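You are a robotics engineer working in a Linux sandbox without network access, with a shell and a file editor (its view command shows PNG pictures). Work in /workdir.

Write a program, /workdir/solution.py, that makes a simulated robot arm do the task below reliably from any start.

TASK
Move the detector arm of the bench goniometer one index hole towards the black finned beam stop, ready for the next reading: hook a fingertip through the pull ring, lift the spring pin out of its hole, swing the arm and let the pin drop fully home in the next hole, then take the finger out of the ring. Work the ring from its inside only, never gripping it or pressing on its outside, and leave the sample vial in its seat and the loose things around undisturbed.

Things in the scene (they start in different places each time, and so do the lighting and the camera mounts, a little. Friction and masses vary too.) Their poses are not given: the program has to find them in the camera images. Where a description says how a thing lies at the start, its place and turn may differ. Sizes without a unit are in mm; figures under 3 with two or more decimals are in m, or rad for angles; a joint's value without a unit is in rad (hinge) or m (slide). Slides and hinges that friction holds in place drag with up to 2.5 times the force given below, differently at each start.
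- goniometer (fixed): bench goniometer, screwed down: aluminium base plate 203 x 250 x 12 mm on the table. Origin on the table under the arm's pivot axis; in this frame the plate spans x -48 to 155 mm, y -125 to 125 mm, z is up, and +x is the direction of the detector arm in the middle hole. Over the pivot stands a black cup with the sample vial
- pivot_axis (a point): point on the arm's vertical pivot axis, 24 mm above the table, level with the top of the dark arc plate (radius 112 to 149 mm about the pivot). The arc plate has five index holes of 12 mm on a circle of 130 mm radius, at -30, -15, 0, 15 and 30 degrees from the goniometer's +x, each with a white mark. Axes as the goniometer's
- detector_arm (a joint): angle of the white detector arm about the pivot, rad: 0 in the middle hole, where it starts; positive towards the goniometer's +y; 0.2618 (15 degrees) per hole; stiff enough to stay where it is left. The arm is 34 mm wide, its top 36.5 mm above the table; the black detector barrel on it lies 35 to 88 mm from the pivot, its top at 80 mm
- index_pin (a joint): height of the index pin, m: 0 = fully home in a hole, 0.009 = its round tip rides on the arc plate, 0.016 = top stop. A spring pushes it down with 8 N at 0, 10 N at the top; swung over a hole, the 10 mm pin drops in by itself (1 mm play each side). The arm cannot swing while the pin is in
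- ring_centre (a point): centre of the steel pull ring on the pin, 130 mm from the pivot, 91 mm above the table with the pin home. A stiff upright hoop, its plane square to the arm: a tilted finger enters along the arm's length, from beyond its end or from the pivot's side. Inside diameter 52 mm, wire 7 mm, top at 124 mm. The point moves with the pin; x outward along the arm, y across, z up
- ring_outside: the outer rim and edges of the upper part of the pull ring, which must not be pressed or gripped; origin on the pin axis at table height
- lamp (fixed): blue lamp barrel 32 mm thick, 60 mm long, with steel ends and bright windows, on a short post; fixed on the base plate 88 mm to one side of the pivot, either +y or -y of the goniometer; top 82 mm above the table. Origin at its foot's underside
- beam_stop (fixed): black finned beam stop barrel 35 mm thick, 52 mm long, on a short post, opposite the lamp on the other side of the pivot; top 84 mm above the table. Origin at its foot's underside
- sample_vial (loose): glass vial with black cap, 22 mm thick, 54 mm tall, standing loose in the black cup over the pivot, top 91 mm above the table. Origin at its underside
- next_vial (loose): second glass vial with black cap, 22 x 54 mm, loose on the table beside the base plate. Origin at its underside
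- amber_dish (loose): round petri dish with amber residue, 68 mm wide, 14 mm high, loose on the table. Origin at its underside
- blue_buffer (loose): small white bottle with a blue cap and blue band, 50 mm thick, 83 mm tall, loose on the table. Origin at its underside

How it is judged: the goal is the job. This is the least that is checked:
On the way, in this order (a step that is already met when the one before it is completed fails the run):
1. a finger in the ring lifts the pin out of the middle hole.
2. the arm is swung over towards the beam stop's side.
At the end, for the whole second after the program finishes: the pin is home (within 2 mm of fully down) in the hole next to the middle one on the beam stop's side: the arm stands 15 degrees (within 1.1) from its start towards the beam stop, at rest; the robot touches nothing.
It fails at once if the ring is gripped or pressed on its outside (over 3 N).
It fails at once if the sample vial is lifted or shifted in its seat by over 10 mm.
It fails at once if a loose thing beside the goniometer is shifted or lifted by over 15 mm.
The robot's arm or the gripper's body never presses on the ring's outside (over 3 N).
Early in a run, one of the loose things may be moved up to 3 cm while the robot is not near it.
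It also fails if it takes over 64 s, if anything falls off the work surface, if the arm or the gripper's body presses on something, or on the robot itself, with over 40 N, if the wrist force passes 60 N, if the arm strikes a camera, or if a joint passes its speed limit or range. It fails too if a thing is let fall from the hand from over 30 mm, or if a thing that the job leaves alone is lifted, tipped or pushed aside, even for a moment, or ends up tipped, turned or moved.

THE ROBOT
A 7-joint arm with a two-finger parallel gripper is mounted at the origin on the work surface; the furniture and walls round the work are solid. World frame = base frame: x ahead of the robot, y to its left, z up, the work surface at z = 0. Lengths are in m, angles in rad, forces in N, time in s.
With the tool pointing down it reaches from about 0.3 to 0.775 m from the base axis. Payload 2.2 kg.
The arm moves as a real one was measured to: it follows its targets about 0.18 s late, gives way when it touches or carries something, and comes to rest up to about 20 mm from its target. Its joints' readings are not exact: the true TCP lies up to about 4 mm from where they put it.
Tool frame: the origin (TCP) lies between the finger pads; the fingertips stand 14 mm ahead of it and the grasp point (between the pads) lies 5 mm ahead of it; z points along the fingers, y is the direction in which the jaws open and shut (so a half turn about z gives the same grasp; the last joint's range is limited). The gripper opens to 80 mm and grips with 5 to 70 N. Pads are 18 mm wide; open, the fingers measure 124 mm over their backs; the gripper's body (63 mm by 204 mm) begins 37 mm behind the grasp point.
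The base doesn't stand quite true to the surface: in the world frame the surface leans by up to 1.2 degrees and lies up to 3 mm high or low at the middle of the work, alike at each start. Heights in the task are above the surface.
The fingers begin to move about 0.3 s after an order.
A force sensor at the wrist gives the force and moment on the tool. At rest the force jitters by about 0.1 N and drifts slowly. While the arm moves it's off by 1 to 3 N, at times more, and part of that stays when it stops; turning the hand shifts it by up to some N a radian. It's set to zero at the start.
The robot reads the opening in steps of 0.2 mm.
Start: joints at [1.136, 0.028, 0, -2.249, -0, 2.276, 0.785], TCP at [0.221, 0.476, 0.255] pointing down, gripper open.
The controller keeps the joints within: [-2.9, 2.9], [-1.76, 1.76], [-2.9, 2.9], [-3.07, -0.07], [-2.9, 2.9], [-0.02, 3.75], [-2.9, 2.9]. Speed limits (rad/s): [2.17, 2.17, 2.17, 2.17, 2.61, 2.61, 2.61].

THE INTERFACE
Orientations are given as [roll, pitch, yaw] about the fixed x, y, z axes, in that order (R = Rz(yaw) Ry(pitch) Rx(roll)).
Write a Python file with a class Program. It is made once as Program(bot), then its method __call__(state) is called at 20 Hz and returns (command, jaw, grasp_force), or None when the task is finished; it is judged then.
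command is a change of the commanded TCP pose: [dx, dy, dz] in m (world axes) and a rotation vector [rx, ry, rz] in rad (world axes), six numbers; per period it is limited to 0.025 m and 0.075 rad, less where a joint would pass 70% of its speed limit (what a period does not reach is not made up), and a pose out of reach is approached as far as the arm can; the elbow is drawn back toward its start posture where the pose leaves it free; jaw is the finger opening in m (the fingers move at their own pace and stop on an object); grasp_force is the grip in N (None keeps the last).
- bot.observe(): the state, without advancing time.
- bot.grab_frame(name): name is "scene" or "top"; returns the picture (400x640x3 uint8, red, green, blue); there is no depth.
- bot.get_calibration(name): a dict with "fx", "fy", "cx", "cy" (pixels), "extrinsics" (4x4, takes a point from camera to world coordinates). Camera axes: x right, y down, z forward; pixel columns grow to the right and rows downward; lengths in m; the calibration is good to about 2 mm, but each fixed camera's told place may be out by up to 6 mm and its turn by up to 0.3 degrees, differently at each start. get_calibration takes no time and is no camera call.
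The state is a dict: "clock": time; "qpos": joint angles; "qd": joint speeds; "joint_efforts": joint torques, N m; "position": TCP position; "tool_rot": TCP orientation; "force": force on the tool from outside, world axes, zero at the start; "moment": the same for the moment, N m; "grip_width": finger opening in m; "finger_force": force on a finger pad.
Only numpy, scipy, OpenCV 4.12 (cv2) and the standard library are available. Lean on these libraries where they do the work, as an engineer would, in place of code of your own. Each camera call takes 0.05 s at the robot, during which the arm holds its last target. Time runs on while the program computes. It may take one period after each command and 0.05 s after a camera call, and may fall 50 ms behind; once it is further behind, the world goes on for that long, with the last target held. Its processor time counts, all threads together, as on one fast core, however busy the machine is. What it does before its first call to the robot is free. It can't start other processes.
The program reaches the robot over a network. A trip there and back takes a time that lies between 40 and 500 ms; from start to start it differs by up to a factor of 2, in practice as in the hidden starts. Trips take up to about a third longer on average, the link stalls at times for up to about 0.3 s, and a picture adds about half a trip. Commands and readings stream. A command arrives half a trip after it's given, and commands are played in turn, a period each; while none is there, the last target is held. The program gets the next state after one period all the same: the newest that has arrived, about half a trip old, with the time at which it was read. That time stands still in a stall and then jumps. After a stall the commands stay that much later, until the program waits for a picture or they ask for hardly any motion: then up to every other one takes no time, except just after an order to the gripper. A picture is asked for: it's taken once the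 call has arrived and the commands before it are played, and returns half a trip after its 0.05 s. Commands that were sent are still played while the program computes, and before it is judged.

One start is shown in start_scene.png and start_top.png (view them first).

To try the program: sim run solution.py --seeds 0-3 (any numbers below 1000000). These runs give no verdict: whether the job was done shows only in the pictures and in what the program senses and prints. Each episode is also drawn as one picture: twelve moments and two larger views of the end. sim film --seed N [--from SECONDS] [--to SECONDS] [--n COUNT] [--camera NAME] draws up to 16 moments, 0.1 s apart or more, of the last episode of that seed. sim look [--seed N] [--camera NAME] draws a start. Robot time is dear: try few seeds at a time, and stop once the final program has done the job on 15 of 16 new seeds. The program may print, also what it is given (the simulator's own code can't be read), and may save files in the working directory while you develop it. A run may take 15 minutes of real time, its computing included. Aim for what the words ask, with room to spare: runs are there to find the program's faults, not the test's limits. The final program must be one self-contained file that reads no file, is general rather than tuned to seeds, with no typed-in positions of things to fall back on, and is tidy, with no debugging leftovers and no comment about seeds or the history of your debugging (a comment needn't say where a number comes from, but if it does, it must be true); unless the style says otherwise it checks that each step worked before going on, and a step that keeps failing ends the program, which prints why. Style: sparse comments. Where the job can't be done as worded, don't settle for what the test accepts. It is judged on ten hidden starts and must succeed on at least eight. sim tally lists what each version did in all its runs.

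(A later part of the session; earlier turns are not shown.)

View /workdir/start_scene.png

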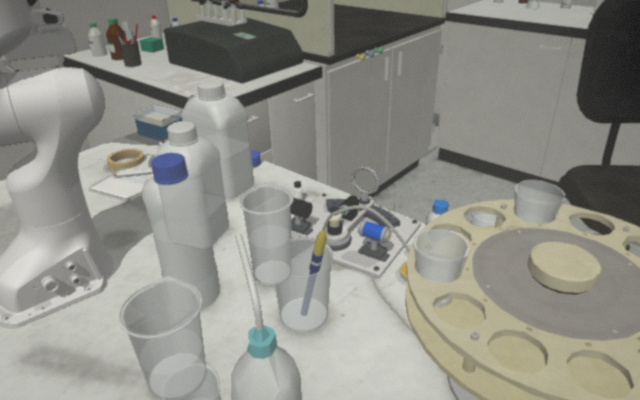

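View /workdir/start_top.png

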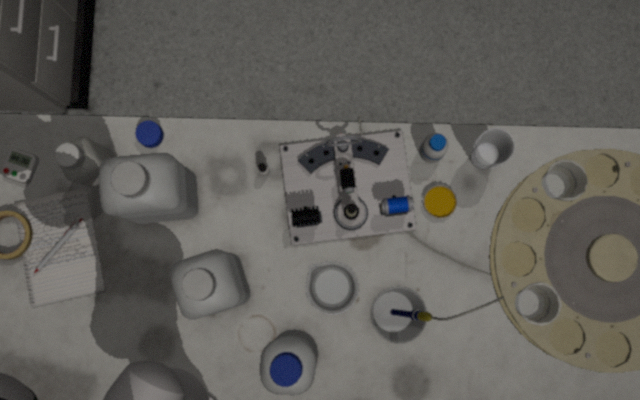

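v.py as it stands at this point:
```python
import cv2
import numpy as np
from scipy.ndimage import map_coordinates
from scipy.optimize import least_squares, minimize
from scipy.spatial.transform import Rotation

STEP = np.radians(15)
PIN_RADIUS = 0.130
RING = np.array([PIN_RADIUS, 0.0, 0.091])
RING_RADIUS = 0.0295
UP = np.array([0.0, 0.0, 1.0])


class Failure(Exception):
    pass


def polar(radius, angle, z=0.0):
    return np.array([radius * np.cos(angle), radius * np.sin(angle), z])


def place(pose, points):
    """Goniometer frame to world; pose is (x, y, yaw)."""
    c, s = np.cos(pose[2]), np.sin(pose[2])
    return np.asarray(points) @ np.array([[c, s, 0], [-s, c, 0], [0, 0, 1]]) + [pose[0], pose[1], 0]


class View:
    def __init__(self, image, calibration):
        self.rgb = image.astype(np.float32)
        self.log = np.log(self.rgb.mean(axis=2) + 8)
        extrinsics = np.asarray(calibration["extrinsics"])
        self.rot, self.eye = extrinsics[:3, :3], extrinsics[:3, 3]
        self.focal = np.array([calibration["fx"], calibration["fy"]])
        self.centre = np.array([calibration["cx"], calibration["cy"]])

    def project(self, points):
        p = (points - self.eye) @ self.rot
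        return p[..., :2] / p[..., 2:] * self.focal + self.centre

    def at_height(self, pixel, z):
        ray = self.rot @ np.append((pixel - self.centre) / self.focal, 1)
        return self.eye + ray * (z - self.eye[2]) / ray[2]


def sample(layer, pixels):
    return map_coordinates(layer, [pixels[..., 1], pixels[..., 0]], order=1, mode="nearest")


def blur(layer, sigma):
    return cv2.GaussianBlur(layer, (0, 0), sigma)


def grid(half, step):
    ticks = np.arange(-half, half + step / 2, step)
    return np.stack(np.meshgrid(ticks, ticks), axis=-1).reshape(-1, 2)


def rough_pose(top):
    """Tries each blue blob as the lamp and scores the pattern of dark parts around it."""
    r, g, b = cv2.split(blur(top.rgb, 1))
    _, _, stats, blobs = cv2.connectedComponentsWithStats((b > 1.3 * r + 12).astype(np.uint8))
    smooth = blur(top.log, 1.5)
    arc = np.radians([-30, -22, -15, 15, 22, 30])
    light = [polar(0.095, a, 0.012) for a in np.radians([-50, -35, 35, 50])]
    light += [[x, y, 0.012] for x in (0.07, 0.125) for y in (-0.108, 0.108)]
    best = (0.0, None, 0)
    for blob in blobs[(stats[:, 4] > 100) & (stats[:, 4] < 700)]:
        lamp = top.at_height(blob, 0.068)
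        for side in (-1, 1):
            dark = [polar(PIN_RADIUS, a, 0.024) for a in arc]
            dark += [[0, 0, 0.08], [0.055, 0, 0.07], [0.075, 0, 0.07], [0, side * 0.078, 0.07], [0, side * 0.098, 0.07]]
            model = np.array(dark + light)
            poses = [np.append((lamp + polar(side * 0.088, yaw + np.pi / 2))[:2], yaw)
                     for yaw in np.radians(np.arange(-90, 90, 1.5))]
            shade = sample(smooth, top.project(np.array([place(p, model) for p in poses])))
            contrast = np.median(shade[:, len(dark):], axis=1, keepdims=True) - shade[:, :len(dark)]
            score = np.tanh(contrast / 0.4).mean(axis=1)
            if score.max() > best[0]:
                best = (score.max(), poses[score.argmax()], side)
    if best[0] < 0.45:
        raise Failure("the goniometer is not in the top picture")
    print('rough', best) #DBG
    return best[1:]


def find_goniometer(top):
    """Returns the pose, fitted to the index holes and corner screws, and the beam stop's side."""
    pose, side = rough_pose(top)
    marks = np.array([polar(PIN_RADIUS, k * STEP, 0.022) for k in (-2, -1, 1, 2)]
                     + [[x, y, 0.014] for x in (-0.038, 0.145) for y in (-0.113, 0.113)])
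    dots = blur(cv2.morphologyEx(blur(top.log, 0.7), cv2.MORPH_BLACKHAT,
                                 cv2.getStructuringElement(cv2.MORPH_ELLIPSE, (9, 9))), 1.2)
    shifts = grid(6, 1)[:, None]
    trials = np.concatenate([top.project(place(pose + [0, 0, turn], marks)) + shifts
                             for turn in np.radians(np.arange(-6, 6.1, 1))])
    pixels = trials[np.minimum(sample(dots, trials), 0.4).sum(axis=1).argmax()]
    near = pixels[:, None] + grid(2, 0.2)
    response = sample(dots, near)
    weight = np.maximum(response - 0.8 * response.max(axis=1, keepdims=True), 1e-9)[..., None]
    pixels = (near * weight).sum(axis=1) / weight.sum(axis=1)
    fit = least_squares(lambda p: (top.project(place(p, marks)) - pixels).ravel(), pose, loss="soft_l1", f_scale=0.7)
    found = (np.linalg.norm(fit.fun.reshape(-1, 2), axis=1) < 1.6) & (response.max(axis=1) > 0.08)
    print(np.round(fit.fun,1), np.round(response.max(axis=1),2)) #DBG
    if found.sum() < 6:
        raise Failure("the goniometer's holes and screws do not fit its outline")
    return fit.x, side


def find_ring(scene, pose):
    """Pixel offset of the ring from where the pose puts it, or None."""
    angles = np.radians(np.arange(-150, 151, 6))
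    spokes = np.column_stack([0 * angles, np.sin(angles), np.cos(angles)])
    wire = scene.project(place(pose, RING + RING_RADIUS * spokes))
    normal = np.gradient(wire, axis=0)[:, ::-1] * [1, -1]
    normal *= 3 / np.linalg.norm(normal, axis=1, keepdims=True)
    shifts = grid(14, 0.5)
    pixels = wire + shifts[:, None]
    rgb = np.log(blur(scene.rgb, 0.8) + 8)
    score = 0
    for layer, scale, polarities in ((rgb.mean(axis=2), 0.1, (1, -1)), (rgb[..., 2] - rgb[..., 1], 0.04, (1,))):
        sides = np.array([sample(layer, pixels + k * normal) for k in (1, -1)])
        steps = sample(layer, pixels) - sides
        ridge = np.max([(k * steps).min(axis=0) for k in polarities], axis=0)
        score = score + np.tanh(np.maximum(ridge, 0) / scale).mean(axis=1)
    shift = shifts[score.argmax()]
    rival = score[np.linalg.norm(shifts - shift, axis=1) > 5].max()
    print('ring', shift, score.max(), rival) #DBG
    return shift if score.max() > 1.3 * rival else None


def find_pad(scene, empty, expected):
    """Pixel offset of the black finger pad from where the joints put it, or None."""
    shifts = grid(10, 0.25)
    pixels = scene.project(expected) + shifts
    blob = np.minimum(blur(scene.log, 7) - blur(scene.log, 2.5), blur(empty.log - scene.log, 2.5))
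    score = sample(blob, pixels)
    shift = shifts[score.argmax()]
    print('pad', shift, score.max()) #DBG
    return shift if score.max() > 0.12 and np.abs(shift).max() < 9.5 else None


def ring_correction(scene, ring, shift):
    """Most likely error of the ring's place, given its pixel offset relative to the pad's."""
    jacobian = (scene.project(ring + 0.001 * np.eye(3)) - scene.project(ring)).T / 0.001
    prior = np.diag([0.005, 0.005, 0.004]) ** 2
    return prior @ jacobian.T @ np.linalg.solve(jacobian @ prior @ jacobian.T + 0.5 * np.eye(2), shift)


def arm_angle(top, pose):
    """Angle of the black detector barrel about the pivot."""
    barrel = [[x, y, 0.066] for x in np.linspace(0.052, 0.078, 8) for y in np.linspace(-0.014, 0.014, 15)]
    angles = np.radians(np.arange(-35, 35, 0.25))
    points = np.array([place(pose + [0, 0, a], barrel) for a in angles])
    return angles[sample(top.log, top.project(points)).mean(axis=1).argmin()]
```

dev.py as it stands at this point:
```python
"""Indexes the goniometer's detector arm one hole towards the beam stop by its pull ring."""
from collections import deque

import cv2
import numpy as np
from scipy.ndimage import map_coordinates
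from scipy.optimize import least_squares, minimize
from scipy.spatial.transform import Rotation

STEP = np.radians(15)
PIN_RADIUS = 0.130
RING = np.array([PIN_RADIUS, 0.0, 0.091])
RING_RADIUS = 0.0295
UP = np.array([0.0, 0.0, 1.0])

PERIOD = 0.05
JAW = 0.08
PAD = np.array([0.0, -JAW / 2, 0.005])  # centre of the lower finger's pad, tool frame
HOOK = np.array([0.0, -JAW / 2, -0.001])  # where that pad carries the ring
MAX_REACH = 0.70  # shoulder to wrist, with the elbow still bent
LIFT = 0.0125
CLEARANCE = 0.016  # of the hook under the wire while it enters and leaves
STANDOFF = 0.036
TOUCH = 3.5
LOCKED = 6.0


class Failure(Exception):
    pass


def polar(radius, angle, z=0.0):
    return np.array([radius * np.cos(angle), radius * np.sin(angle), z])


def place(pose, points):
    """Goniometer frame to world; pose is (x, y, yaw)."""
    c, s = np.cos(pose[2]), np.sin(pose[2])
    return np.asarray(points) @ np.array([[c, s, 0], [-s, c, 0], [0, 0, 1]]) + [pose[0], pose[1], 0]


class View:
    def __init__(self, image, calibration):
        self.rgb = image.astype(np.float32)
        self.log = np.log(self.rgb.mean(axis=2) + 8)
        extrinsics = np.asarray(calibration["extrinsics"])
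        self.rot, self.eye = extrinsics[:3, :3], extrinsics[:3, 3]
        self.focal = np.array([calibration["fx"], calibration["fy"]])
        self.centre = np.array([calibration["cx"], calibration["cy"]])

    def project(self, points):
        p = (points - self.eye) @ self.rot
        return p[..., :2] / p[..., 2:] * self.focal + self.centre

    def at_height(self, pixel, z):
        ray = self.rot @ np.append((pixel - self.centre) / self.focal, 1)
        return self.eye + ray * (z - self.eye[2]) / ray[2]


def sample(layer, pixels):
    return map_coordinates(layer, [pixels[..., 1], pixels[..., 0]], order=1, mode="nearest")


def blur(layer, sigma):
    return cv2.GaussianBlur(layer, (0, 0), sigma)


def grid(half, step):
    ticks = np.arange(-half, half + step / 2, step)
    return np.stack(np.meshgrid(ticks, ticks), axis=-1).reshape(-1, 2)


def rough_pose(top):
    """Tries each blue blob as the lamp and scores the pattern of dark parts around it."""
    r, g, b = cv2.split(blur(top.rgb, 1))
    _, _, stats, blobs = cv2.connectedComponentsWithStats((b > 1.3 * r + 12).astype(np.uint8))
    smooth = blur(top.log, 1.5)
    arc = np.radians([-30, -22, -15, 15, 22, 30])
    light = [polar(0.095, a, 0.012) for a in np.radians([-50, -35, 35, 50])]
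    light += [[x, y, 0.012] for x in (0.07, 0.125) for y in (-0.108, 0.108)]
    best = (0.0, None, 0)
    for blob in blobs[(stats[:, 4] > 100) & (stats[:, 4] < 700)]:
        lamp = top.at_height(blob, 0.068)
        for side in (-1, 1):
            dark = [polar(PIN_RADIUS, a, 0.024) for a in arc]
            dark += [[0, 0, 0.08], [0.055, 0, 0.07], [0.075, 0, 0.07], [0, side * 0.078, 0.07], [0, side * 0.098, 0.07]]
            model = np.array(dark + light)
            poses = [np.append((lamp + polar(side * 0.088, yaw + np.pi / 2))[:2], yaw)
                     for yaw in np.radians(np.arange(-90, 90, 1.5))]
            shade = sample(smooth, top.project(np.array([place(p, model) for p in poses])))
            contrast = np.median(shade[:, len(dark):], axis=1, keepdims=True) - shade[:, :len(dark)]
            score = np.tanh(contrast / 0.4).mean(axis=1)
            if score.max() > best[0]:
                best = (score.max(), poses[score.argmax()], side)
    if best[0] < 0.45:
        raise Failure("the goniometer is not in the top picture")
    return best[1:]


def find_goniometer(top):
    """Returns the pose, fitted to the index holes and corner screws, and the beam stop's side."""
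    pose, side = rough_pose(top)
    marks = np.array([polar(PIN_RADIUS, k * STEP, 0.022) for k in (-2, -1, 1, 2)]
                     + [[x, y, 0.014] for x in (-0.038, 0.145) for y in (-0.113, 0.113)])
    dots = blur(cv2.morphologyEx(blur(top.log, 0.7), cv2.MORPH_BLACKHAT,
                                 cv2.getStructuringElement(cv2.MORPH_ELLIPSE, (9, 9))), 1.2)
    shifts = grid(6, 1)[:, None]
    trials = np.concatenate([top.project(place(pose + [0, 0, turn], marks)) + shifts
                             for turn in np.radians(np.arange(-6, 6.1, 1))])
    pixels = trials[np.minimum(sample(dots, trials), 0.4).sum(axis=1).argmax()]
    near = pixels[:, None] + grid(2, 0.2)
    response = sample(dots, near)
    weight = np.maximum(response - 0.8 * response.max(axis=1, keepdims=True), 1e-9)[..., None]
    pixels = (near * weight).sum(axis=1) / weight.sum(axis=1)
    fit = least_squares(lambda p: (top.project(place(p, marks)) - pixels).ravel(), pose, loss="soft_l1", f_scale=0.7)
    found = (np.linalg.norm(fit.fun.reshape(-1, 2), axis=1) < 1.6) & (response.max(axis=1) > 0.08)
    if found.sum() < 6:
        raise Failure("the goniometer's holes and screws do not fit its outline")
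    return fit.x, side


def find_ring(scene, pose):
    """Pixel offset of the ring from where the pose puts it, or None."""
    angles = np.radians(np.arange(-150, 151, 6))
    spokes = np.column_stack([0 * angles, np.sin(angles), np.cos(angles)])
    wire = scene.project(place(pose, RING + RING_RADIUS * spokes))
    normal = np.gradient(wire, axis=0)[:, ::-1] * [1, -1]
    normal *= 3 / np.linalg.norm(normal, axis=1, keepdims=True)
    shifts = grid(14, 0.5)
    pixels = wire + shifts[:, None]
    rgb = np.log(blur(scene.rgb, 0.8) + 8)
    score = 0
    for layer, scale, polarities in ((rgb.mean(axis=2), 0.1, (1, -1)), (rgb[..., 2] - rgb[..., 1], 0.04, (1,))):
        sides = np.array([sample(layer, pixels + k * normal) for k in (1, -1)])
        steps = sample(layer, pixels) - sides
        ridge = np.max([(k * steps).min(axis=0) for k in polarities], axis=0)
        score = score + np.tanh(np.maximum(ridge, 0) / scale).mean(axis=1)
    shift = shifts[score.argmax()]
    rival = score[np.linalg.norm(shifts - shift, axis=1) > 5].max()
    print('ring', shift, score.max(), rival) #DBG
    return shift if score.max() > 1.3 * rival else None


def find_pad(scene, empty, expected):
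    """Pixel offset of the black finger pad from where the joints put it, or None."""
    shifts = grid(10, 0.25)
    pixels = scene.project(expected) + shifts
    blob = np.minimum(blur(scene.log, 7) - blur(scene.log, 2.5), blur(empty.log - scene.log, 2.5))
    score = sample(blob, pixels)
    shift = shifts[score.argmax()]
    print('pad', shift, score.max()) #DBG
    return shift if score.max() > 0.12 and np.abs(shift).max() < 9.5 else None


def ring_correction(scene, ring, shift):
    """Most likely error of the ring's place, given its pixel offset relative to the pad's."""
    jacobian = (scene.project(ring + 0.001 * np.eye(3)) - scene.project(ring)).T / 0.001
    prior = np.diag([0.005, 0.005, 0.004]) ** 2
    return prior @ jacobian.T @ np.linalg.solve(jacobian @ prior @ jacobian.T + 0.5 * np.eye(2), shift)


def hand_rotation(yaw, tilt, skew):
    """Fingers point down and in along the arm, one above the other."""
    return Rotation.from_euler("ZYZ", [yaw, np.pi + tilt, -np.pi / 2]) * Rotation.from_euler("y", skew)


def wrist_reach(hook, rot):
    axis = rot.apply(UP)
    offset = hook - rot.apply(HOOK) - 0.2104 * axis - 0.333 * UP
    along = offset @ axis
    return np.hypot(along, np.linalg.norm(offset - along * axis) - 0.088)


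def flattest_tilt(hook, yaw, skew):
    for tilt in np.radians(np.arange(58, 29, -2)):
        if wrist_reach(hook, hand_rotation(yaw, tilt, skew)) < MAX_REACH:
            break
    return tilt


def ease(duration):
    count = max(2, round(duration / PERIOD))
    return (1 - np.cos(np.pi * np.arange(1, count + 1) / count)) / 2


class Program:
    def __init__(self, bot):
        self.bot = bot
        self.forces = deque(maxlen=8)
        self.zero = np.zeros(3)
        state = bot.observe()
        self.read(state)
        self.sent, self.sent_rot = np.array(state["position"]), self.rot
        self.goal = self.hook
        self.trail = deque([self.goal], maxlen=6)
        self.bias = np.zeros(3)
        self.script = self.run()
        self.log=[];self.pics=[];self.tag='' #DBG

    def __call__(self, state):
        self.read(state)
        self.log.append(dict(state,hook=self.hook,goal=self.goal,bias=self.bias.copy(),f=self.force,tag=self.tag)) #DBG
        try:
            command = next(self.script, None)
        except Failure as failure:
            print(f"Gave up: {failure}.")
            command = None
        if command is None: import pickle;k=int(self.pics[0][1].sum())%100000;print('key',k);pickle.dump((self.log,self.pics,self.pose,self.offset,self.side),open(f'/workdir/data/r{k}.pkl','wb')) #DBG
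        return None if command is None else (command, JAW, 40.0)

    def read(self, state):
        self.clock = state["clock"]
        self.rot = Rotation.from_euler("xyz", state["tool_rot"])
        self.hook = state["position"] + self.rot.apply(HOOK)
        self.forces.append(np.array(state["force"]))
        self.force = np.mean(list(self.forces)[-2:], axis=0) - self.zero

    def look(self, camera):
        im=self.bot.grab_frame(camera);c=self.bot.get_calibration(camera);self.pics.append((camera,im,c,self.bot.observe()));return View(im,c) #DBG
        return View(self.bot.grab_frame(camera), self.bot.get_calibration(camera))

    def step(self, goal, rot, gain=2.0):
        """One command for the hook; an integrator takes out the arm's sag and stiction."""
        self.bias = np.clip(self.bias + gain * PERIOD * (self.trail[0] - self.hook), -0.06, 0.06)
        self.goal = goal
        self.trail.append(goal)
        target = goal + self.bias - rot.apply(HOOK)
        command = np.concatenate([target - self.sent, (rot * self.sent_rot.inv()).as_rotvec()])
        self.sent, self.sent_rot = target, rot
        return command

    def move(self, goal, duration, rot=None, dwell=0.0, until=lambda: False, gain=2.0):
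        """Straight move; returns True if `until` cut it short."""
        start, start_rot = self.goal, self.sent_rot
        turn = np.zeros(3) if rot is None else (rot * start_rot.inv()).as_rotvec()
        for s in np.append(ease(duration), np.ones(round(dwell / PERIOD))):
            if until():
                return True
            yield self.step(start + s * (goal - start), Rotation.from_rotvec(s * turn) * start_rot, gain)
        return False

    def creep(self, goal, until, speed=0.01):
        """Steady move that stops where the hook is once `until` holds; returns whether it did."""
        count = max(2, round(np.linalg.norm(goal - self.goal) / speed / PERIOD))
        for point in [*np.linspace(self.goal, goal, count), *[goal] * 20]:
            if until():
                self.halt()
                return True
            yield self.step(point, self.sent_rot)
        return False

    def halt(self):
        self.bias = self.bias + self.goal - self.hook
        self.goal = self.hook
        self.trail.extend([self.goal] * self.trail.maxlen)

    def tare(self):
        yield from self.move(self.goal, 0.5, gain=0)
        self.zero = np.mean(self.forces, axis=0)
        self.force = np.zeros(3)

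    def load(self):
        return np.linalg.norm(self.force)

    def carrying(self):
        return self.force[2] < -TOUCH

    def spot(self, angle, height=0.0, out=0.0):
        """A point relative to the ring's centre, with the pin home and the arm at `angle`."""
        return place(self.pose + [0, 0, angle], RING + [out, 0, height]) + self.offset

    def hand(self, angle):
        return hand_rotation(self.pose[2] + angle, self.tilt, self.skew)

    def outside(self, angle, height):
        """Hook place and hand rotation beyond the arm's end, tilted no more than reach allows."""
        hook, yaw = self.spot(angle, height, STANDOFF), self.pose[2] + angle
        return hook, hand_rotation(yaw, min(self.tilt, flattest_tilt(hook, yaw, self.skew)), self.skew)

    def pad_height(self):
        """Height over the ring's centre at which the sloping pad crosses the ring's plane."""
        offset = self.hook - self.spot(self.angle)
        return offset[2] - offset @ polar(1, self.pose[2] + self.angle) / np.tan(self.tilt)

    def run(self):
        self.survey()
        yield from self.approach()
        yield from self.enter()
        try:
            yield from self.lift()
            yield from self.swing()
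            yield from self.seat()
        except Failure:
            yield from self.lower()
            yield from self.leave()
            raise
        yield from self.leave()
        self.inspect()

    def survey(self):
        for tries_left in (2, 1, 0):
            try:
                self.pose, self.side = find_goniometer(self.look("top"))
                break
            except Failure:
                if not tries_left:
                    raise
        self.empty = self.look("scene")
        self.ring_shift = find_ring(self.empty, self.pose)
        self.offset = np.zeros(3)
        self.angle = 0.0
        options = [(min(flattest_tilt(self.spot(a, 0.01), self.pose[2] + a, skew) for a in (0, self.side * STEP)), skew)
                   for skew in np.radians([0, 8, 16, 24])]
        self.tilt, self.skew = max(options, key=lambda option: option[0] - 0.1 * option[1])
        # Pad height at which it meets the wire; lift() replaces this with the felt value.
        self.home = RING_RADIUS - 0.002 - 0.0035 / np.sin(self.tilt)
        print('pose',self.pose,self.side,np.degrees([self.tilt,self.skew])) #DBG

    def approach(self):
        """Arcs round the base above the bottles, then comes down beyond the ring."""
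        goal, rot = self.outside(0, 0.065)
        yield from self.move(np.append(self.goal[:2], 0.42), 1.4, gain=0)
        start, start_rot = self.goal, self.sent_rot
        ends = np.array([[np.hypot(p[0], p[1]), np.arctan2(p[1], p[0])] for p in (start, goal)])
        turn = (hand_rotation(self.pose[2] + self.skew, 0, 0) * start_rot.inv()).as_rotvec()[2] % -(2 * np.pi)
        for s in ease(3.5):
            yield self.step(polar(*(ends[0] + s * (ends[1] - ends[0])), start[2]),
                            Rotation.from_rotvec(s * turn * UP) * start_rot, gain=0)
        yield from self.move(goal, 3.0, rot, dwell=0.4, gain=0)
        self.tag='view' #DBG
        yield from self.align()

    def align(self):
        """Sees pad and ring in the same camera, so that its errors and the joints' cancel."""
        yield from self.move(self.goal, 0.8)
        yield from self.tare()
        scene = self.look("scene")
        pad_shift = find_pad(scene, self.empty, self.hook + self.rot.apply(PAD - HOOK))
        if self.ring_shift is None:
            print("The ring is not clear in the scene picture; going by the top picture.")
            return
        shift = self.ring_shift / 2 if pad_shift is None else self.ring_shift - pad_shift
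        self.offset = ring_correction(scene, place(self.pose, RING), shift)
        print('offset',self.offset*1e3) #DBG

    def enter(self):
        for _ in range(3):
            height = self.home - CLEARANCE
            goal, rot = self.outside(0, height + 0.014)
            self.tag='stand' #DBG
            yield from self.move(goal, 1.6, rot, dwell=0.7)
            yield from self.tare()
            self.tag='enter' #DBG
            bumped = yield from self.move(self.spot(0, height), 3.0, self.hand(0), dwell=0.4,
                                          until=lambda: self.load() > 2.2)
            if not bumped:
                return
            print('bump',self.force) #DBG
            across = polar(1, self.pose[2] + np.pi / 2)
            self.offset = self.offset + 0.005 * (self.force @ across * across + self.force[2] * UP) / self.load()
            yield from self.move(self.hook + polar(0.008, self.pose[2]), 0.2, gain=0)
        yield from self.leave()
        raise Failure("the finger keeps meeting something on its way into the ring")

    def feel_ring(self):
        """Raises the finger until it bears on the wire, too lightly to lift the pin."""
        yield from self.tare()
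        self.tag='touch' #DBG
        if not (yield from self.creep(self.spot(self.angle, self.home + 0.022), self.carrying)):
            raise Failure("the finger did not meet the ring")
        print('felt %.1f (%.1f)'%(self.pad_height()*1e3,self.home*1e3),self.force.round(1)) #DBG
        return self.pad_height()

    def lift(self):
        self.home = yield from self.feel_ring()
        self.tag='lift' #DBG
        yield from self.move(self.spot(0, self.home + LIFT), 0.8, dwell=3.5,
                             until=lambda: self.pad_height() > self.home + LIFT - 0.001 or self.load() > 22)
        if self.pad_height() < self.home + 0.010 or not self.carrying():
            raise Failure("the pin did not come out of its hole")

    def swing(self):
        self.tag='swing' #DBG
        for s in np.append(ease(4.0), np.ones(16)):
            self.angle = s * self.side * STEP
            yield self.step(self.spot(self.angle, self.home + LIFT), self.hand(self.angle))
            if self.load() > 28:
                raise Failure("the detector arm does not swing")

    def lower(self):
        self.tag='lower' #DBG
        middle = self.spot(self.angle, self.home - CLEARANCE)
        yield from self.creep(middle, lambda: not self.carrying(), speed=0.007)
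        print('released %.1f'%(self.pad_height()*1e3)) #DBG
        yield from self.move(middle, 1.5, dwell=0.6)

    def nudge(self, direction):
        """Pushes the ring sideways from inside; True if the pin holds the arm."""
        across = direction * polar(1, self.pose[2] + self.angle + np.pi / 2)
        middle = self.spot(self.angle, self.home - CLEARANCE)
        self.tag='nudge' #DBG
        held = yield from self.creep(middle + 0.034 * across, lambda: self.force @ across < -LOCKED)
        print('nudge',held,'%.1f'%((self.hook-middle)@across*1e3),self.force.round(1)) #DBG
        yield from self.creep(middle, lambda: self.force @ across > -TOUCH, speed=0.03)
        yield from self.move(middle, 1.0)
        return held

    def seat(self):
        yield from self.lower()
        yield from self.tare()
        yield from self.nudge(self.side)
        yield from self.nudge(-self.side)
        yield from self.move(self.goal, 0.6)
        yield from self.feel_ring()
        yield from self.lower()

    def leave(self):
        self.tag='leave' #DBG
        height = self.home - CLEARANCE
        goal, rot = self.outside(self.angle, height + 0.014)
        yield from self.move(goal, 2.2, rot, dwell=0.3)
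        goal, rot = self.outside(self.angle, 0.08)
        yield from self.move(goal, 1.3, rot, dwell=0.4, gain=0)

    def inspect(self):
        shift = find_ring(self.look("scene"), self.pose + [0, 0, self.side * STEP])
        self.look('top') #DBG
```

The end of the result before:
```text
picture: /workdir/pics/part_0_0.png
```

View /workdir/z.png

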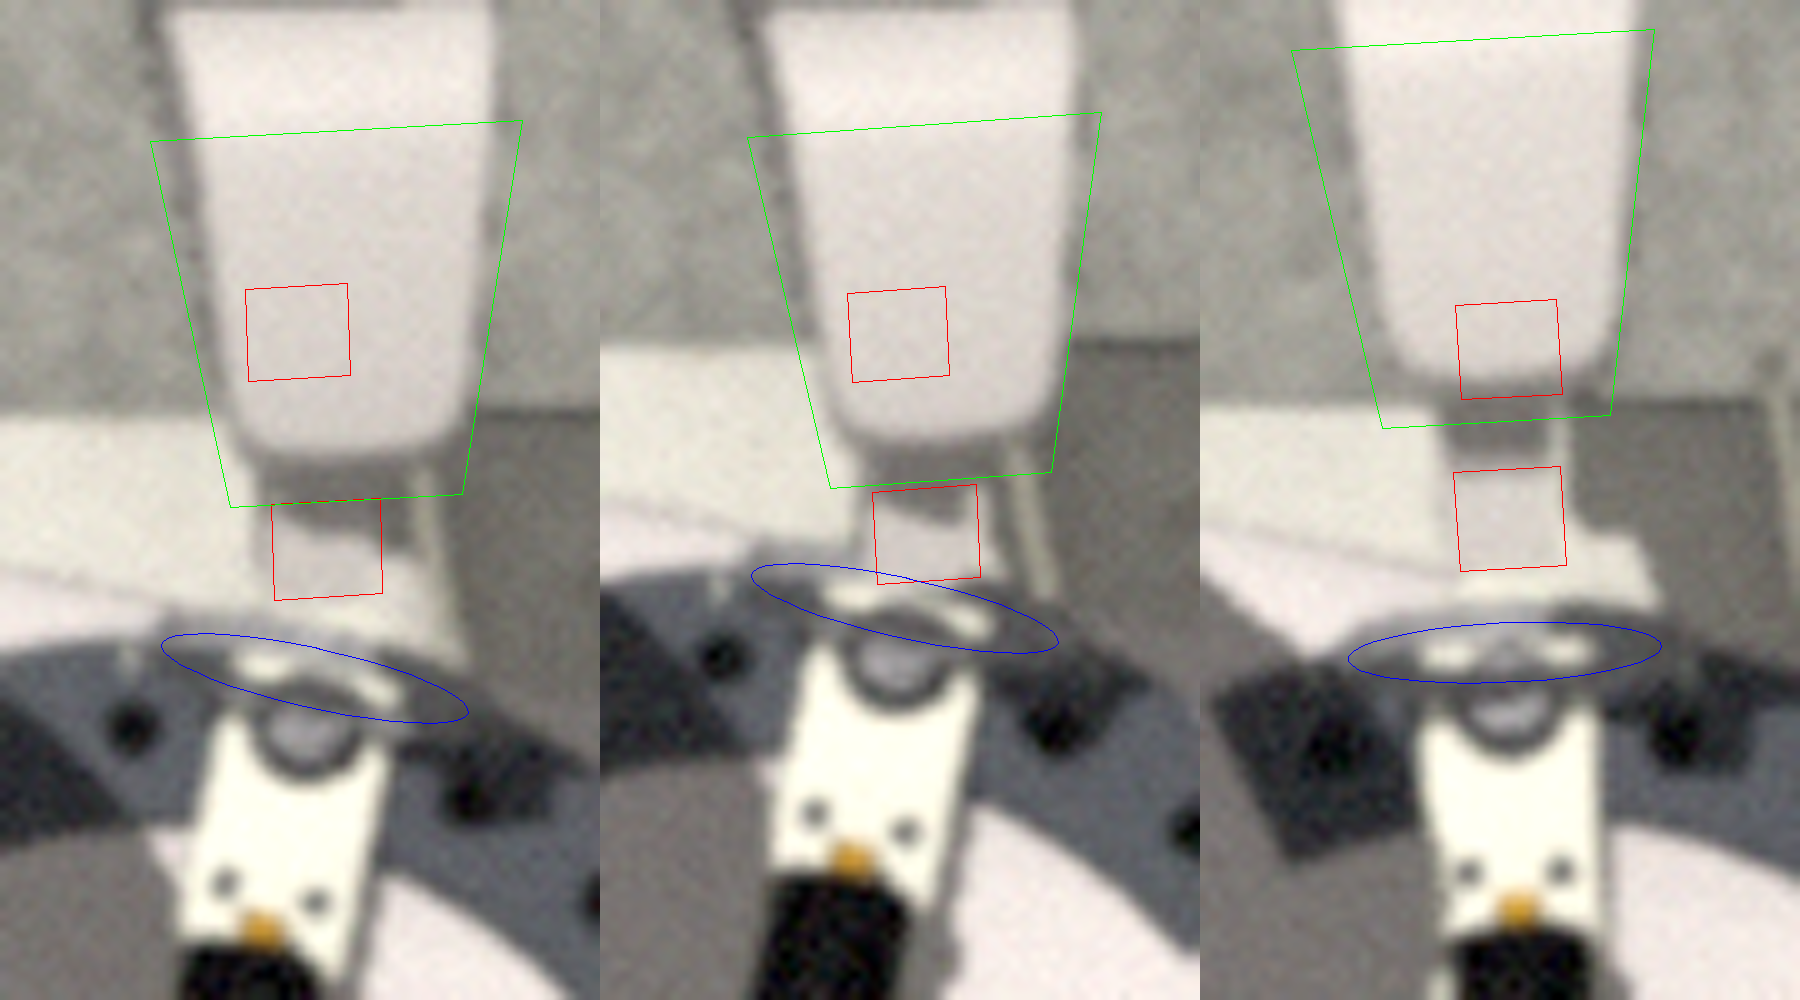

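```bash
cd /workdir; sim film --seed 0 --from 33.2 --to 43.8 --n 3 --camera top; ls -t pics | head -3; python3 -c "
import cv2,glob
for f in glob.glob('pics/part*'):print(f,cv2.imread(f).shape)"
```

View /workdir/pics/part_0_0.png

```text
picture: /workdir/pics/part_1_0.png
part_1_0.png
part_0_0.png
film_7_0.png
pics/part_0_0.png (900, 1200, 3)
pics/part_1_0.png (900, 1200, 3)
```

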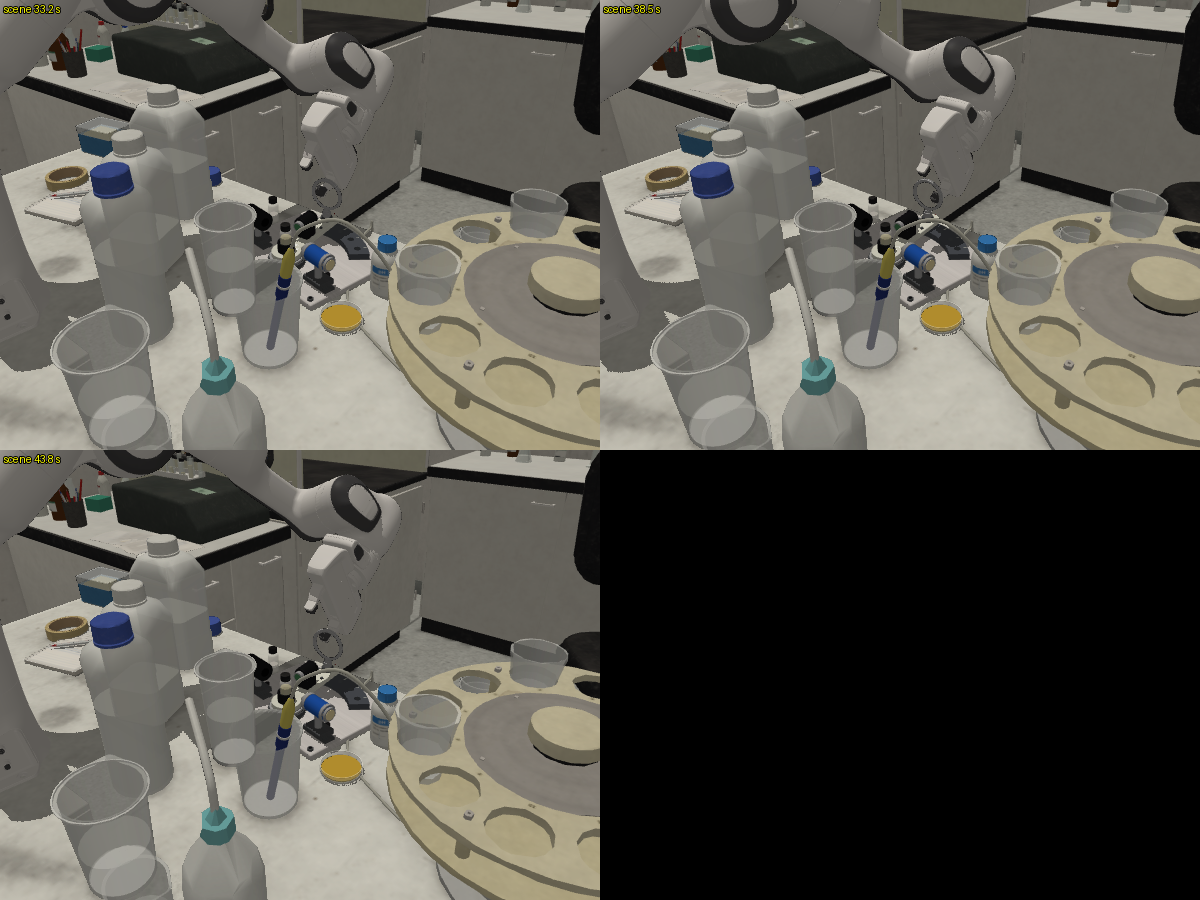

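```bash
cd /workdir; python3 -c "
import cv2,numpy as np
R=[]
for f,(x,y) in (('pics/part_0_0.png',(295,155)),('pics/part_1_0.png',(290,150))):
    a=cv2.imread(f);R.append(np.hstack([cv2.resize(a[y+j:y+j+66,x+i:x+i+66],None,fx=9,fy=9,interpolation=cv2.INTER_CUBIC) for i,j in((0,0),(600,0),(0,450))]))
cv2.imwrite('z.png',cv2.convertScaleAbs(np.vstack(R),alpha=1.3))"
```

View /workdir/z.png

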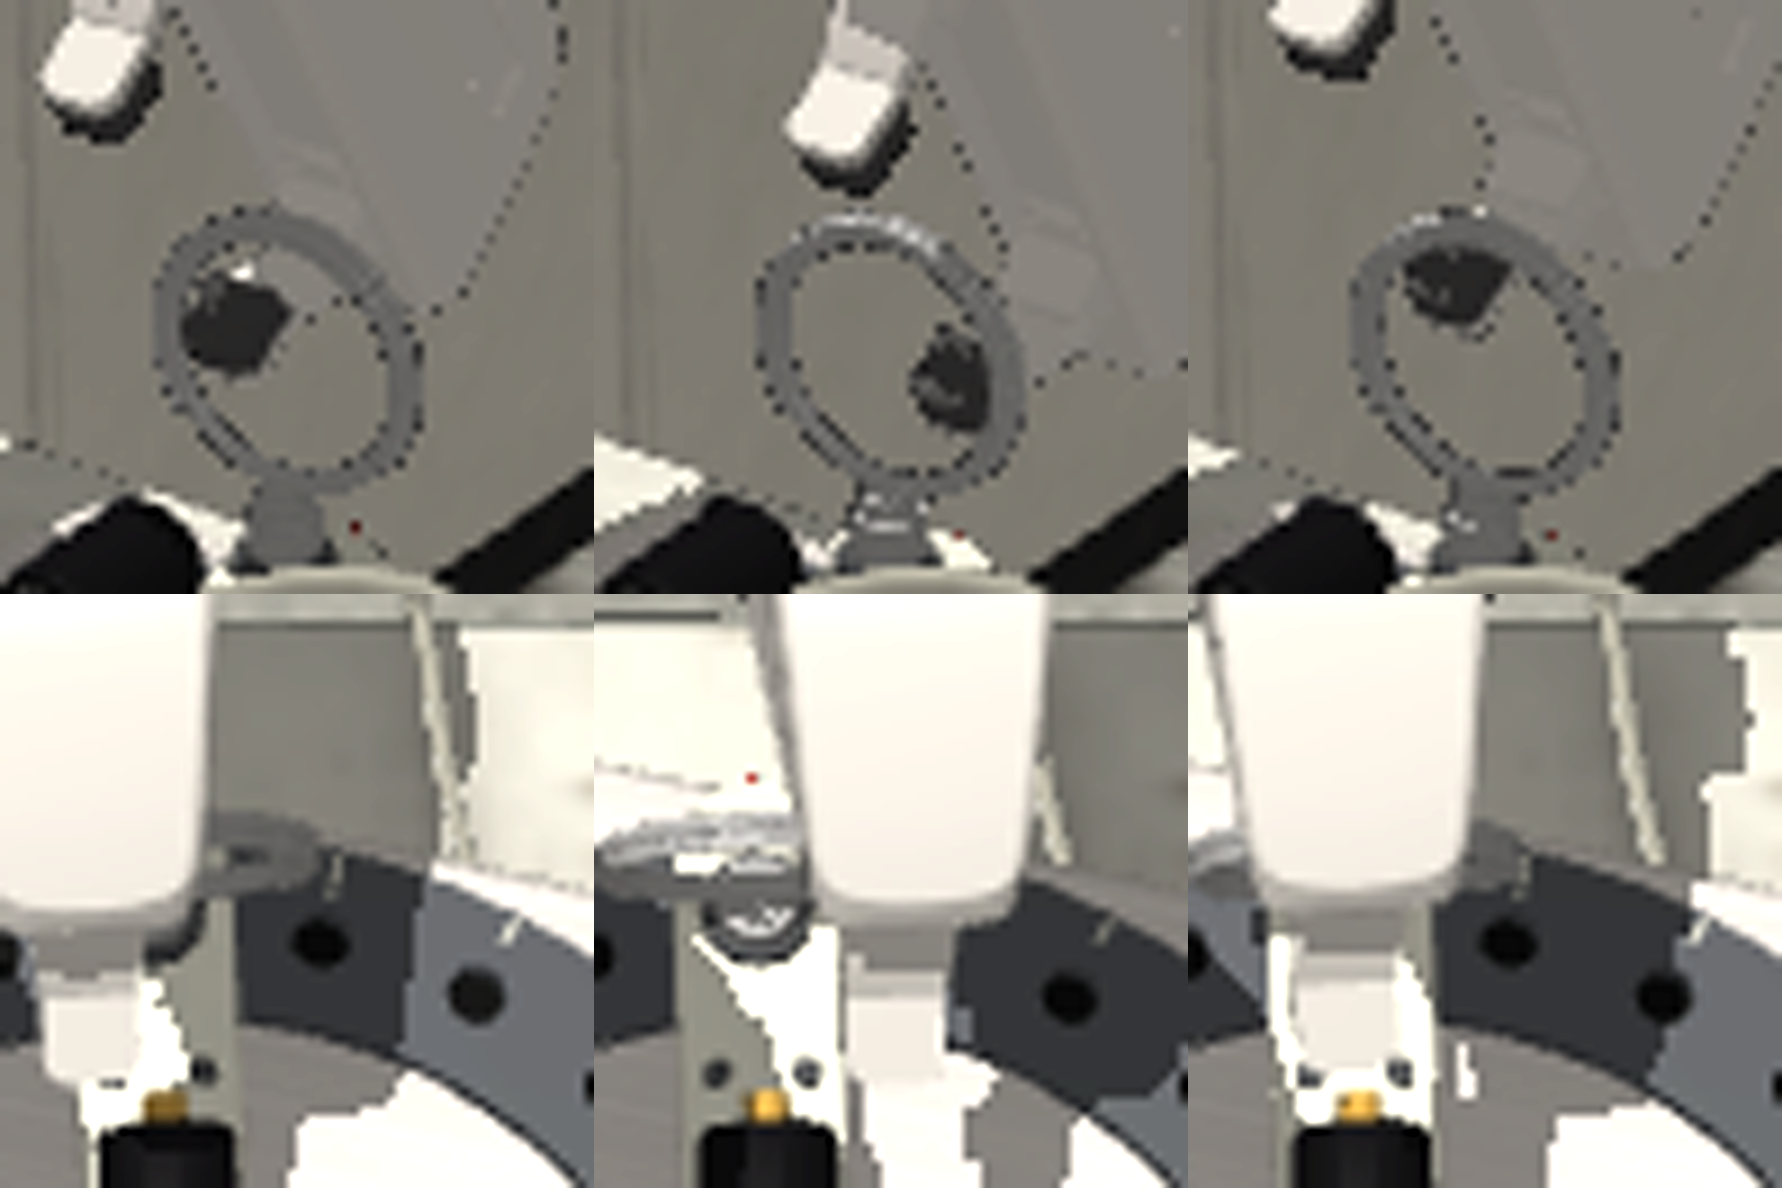

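```bash
cd /workdir; python3 -c "
from v import *
import pickle,kin
np.set_printoptions(precision=1,suppress=True)
L,P,pose,off,side=pickle.load(open('data/r13602.pkl','rb'))
G=Rotation.from_euler('z',pose[2]+STEP).inv();c=place(pose+[0,0,STEP],RING)
for t in(33.2,38.5,43.8,50.7):
    s=min(L,key=lambda s:abs(s['clock']-t));R=Rotation.from_euler('xyz',s['tool_rot'])
    print(t,[G.apply(s['position']+R.apply([0,k*.04,.014])-c)*1e3 for k in(-1,1)],(kin.fk(s['qpos'])[0][:3,3]-s['position'])*1e3, np.degrees((Rotation.from_matrix(kin.fk(s['qpos'])[0][:3,:3])*R.inv()).as_rotvec()))
T=[]
for (n,im,cc,s),ang in zip(P[2:4],[0,STEP]):
    R=Rotation.from_euler('xyz',s['tool_rot']);v=View(im,cc);w=.04
    u=v.project(s['position']).astype(int)-[40,35];z=cv2.resize(np.clip(im[u[1]:u[1]+100,u[0]:u[0]+80,::-1]*1.3,0,255).astype(np.uint8),None,fx=10,fy=10,interpolation=cv2.INTER_CUBIC)
    def dr(p,col): cv2.polylines(z,[((v.project(p)-u+.5)*10).astype(np.int32)],True,col)
    for k in(-1,1): dr(s['position']+R.apply([[.009,k*w,.014],[-.009,k*w,.014],[-.009,k*w,-.004],[.009,k*w,-.004]]),(0,0,255))
    a=np.linspace(0,6.3,40);dr(place(pose+[0,0,ang],RING+RING_RADIUS*np.c_[0*a,np.sin(a),np.cos(a)]),(255,0,0))
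    T.append(z)
cv2.imwrite('z.png',np.hstack(T))
"
```

View /workdir/z.png

```text
33.2 [array([-9.4, 10.8,  1.6]), array([-53. ,  11.3,  68.7])] [-4.  -0.3 -2.6] [0. 0. 0.]
38.5 [array([-13.2, -26.9,   0.5]), array([-55.3, -26.8,  68.6])] [-4.1 -0.2 -2.5] [0. 0. 0.]
43.8 [array([-12.1,  -0.2,  17.6]), array([-54.4,  -0.7,  85.5])] [-4.1 -0.3 -2.5] [0. 0. 0.]
50.7 [array([34.6, -2.7, 66.3]), array([-10.5,  -0.7, 132.3])] [-4.  -0.3 -2.7] [0. 0. 0.]
```

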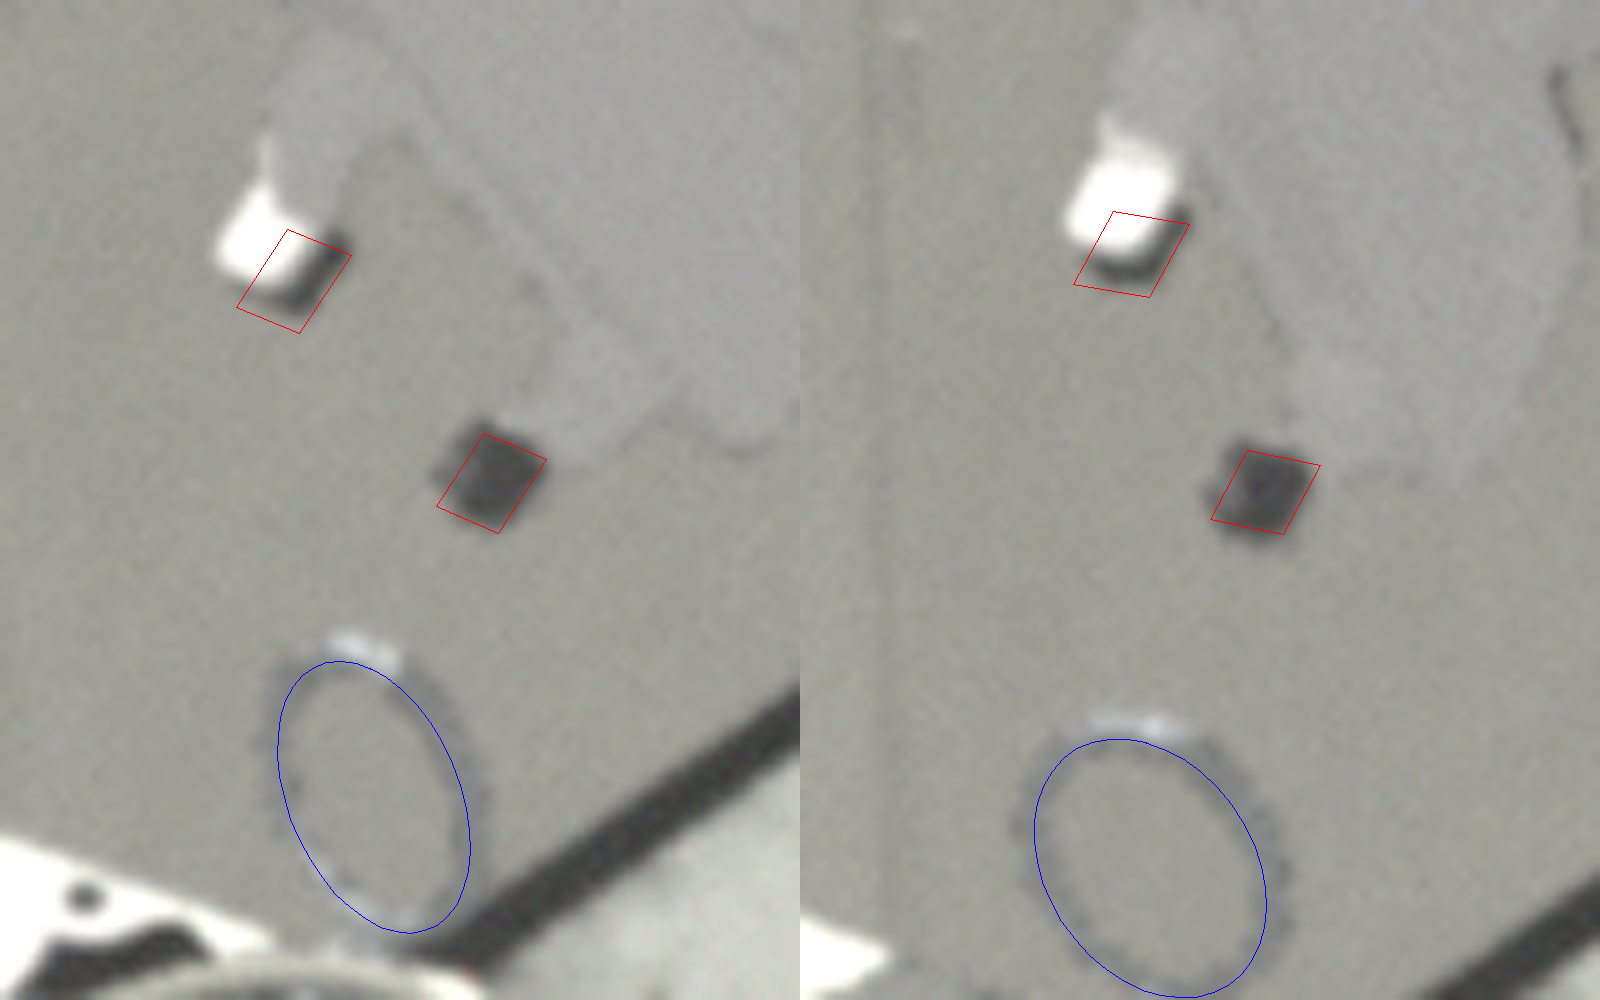

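```bash
cd /workdir; python3 - <<'E'
s=open('dev.py').read()
def sub(a,b,new):
    global s
    i=s.index(a);j=s.index(b,i) if b else len(s)
    s=s[:i]+new+s[j:]
sub("def find_pad(","def hand_rotation",'''def find_pad(scene, empty, expected):
    """Pixel offset of the black finger pad from where the joints put it, or None."""
    shifts = grid(10, 0.5)
    pixel = scene.project(expected)
    blob = np.minimum(blur(scene.log, 7) - blur(scene.log, 2.5), blur(empty.log - scene.log, 2.5))
    score = sample(blob, pixel + shifts)
    if score.max() < 0.12:
        return None
    near = grid(8, 0.5)
    near = near[np.linalg.norm(near, axis=1) < 8] + shifts[score.argmax()]
    shade = sample(scene.log, pixel + near)
    dark, light = np.percentile(shade, [5, 75])
    print('pad', shifts[score.argmax()], score.max(), near[shade < 0.35 * dark + 0.65 * light].mean(axis=0)) #DBG
    return near[shade < 0.35 * dark + 0.65 * light].mean(axis=0)


''')
s=s.replace("PAD = np.array([0.0, -JAW / 2, 0.005])","PAD = np.array([0.0, -JAW / 2 - 0.0025, 0.005])").replace("0.2104","0.2056").replace("MAX_REACH = 0.70 ","MAX_REACH = 0.697 ")
sub("    def step(","    def move(",'''    def step(self, goal, rot, servo=True):
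        """One command for the hook; PI feedback on the delayed goal takes out sag and stiction."""
        if servo and self.fresh:
            error = self.trail[0] - self.hook
            self.bias = np.clip(self.bias + 2.0 * PERIOD * error, -0.06, 0.06)
            self.trim += np.clip(0.7 * error - self.trim, -0.001, 0.001)
        self.goal = goal
        self.trail.append(goal)
        target = goal + self.bias + self.trim - rot.apply(HOOK)
        command = np.concatenate([target - self.sent, (rot * self.sent_rot.inv()).as_rotvec()])
        self.sent, self.sent_rot = target, rot
        return command

''')
s=s.replace("gain=2.0","servo=True").replace("gain=0","servo=False").replace("start_rot, gain)","start_rot, servo)")
s=s.replace('        self.clock = state["clock"]\n','        self.fresh = state["clock"] > self.clock\n        self.clock = state["clock"]\n')
s=s.replace("        state = bot.observe()\n","        self.clock = -1.0\n        state = bot.observe()\n").replace("        self.bias = np.zeros(3)\n","        self.bias, self.trim = np.zeros(3), np.zeros(3)\n")
sub("    def creep(","    def tare(",'''    def creep(self, goal, until, speed=0.01):
        """Steady move; returns True if `until` cut it short."""
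        count = max(2, round(np.linalg.norm(goal - self.goal) / speed / PERIOD))
        for point in [*np.linspace(self.goal, goal, count), *[goal] * 20]:
            if until():
                return True
            yield self.step(point, self.sent_rot)
        return False

    def halt(self, keep_effort=False):
        """Restarts the goal from where the hook is."""
        if keep_effort:
            self.bias = self.bias + self.trim + self.goal - self.hook
        self.goal, self.trim = self.hook, np.zeros(3)
        self.trail.extend([self.goal] * self.trail.maxlen)

''')
s=s.replace("    def run(self):",'''    def across(self):
        return polar(1, self.pose[2] + self.angle + np.pi / 2)

    def correct(self, jacobian, residual, noise):
        """Kalman update of the ring's place as the joints see it."""
        gain = self.spread @ jacobian.T @ np.linalg.inv(
            jacobian @ self.spread @ jacobian.T + noise ** 2 * np.eye(len(residual)))
        self.offset = self.offset + gain @ residual
        self.spread = self.spread - gain @ jacobian @ self.spread
        print('offset',(self.offset*1e3).round(1)) #DBG

    def run(self):''')
s=s.replace("        self.offset = np.zeros(3)\n","        self.offset, self.spread = np.zeros(3), np.diag([0.005, 0.006, 0.003]) ** 2\n")
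sub("        shift = self.ring_shift / 2","    def enter(",'''        ring = self.spot(0)
        jacobian = (scene.project(ring + 0.001 * np.eye(3)) - scene.project(ring)).T / 0.001
        if pad_shift is None:
            self.correct(jacobian, self.ring_shift, 2.5)
        else:
            self.correct(jacobian, self.ring_shift - pad_shift, 1.0)

''')
s=s.replace("            yield from self.lift()\n","            yield from self.centre()\n            yield from self.lift()\n")
s=s.replace("    def feel_ring(self):",'''    def push(self, direction, force, travel):
        """Moves sideways inside the ring; returns where it met `force`, or None."""
        across = direction * self.across()
        middle = self.spot(self.angle, self.home - CLEARANCE)
        self.tag='push' #DBG
        met = yield from self.creep(middle + travel * across, lambda: self.force @ across < -force)
        print('push',met,'%.1f'%((self.hook-middle)@self.across()*1e3),self.force.round(1)) #DBG
        self.halt()
        return (self.hook - middle) @ self.across() if met else None

    def centre(self):
        """Touches both inner sides lightly, so that the ring will hang square on the pad."""
        for _ in range(2):
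            yield from self.tare()
            left = yield from self.push(1, 1.6, 0.036)
            yield from self.move(self.goal - 0.016 * self.across(), 0.7)
            right = yield from self.push(-1, 1.6, 0.036)
            found = None not in (left, right) and 0.018 < left - right < 0.042
            if found:
                self.correct(self.across()[None], [(left + right) / 2], 0.001)
            yield from self.move(self.spot(0, self.home - CLEARANCE), 1.0, dwell=0.3)
            if found:
                return
        raise Failure("the finger does not feel the ring round it")

    def feel_ring(self):''')
sub("    def lower(self):","    def leave(self):",'''    def lower(self):
        """Lets the ring down; returns how high the pin stood when its load left the finger."""
        self.tag='lower' #DBG
        middle = self.spot(self.angle, self.home - CLEARANCE)
        yield from self.creep(middle, lambda: not self.carrying(), speed=0.007)
        height = self.pad_height() - self.home
        print('released %.1f'%(height*1e3), 'lat %.1f'%((self.hook-middle)@self.across()*1e3)) #DBG
        self.halt(keep_effort=True)
        yield from self.move(middle, 1.5, dwell=0.4)
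        return height

    def seat(self):
        """Lowers the pin; if it stops beside the hole, slides it over until it drops and holds."""
        if (yield from self.lower()) < SEATED:
            return
        for direction in (self.side, -self.side):
            yield from self.tare()
            stop = yield from self.push(direction, LOCKED, 0.024)
            yield from self.move(self.spot(self.angle, self.home - CLEARANCE), 1.2, dwell=0.6)
            if stop is not None:
                break
        if (yield from self.feel_ring()) > self.home + SEATED:
            raise Failure("the pin does not drop into the next hole")
        yield from self.lower()

''')
s=s.replace("LOCKED = 6.0\n","LOCKED = 6.0\nSEATED = 0.0025\n")
s=s.replace("height + 0.014)\n        yield from self.move(goal, 2.2","height + 0.010)\n        yield from self.move(goal, 2.2")
open('dev.py','w').write(s)
E
sim run dev.py --seeds 1-4
```

```text
seed 1: ran (42.88 s, 0.12 s of it while the program computed)
  peaks (forces smoothed over 0.04 s; joint_speed as a share of its limit): {'wrist_N': 12.73, 'joint_speed': 0.22}
  printed:
    ring [ 4.5 -0.5] 1.3078189 0.37144127
    pose [ 0.36141815 -0.21687319  0.17596513] 1 [58.  0.]
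    pad [-1.5 -0.5] 0.49795556 [-1.67281879 -0.17281879]
    offset [ 6.9 -9.4  0.5]
    push True 8.6 [ 1.2 -1.5 -0.3]
    push True -20.2 [-0.9  1.6  0.3]
    offset [  3.6 -15.3   2.5]
    felt 23.5 (23.4) [ 0.4 -0.2 -4. ]
    released 0.9 lat 0.6
    ring [ 4.5 -1. ] 1.4597323 0.34198198
    key 59542
seed 2: ran (43.39 s, 0.06 s of it while the program computed)
  peaks (forces smoothed over 0.04 s; joint_speed as a share of its limit): {'wrist_N': 15.91, 'joint_speed': 0.24}
  printed:
    ring [-3.   0.5] 1.1827619 0.45202768
    pose [ 0.38954991 -0.28017823 -0.18345176] 1 [58.  0.]
    pad [-4.  -0.5] 0.4591483 [-4.53014184 -0.56028369]
    offset [ 0.2 -3.5 -0.9]
    push True 8.1 [-0.8 -1.5  0.9]
    push True -23.6 [-0.2  1.7 -0.5]
    offset [-5.3 -9.7  1.7]
    felt 25.6 (23.4) [ 2.2 -0.  -3.9]
    released 1.1 lat -0.1
    ring [-3.   0.5] 1.2798712 0.34020513
    key 92857
seed 3: ran (43.36 s, 0.05 s of it while the program computed)
  peaks (forces smoothed over 0.04 s; joint_speed as a share of its limit): {'wrist_N': 11.48, 'joint_speed': 0.25}
  printed:
    ring [-2.5 -1. ] 1.1527231 0.44174075
    pose [ 0.38062487 -0.34241195  0.0256908 ] 1 [58.  0.]
    pad [-3.5  0.5] 0.47808763 [-3.64440994 -0.0310559 ]
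    offset [ 2.3 -0.8  1. ]
    push True 12.3 [ 0.7 -1.7  0.4]
    push True -19.0 [ 0.1  1.6 -0.1]
    offset [-0.1 -3.8  2.3]
    felt 26.2 (23.4) [ 2.1 -0.4 -4. ]
    released 0.1 lat 1.0
    ring [-3. -1.] 1.2914507 0.4270803
    key 90216
seed 4: ran (44.57 s, 0.06 s of it while the program computed)
  peaks (forces smoothed over 0.04 s; joint_speed as a share of its limit): {'wrist_N': 22.21, 'joint_speed': 0.28}
  printed:
    ring [ 1.  -1.5] 1.4007269 0.5644641
    pose [ 0.37087449 -0.32991539 -0.19333623] 1 [58.  8.]
    pad [-4.  0.] 0.35848665 [-4.33959538 -0.03179191]
    offset [ 6.7 -6.8  1.8]
    push True 12.6 [-0.7 -2.   0.9]
    push True -17.3 [-0.1  1.9 -0. ]
    offset [ 4.9 -8.7  2.7]
    felt 24.1 (23.4) [ 3.2 -0.6 -3.7]
    released 1.3 lat 0.6
    ring [ 0.5 -1.5] 1.0131818 0.30918747
    key 86579
seed 1 drawn, picture: /workdir/pics/film_11_1.png
seed 2 drawn, picture: /workdir/pics/film_11_2.png
seed 3 drawn, picture: /workdir/pics/film_11_3.png
seed 4 drawn, picture: /workdir/pics/film_11_4.png
4 run
```

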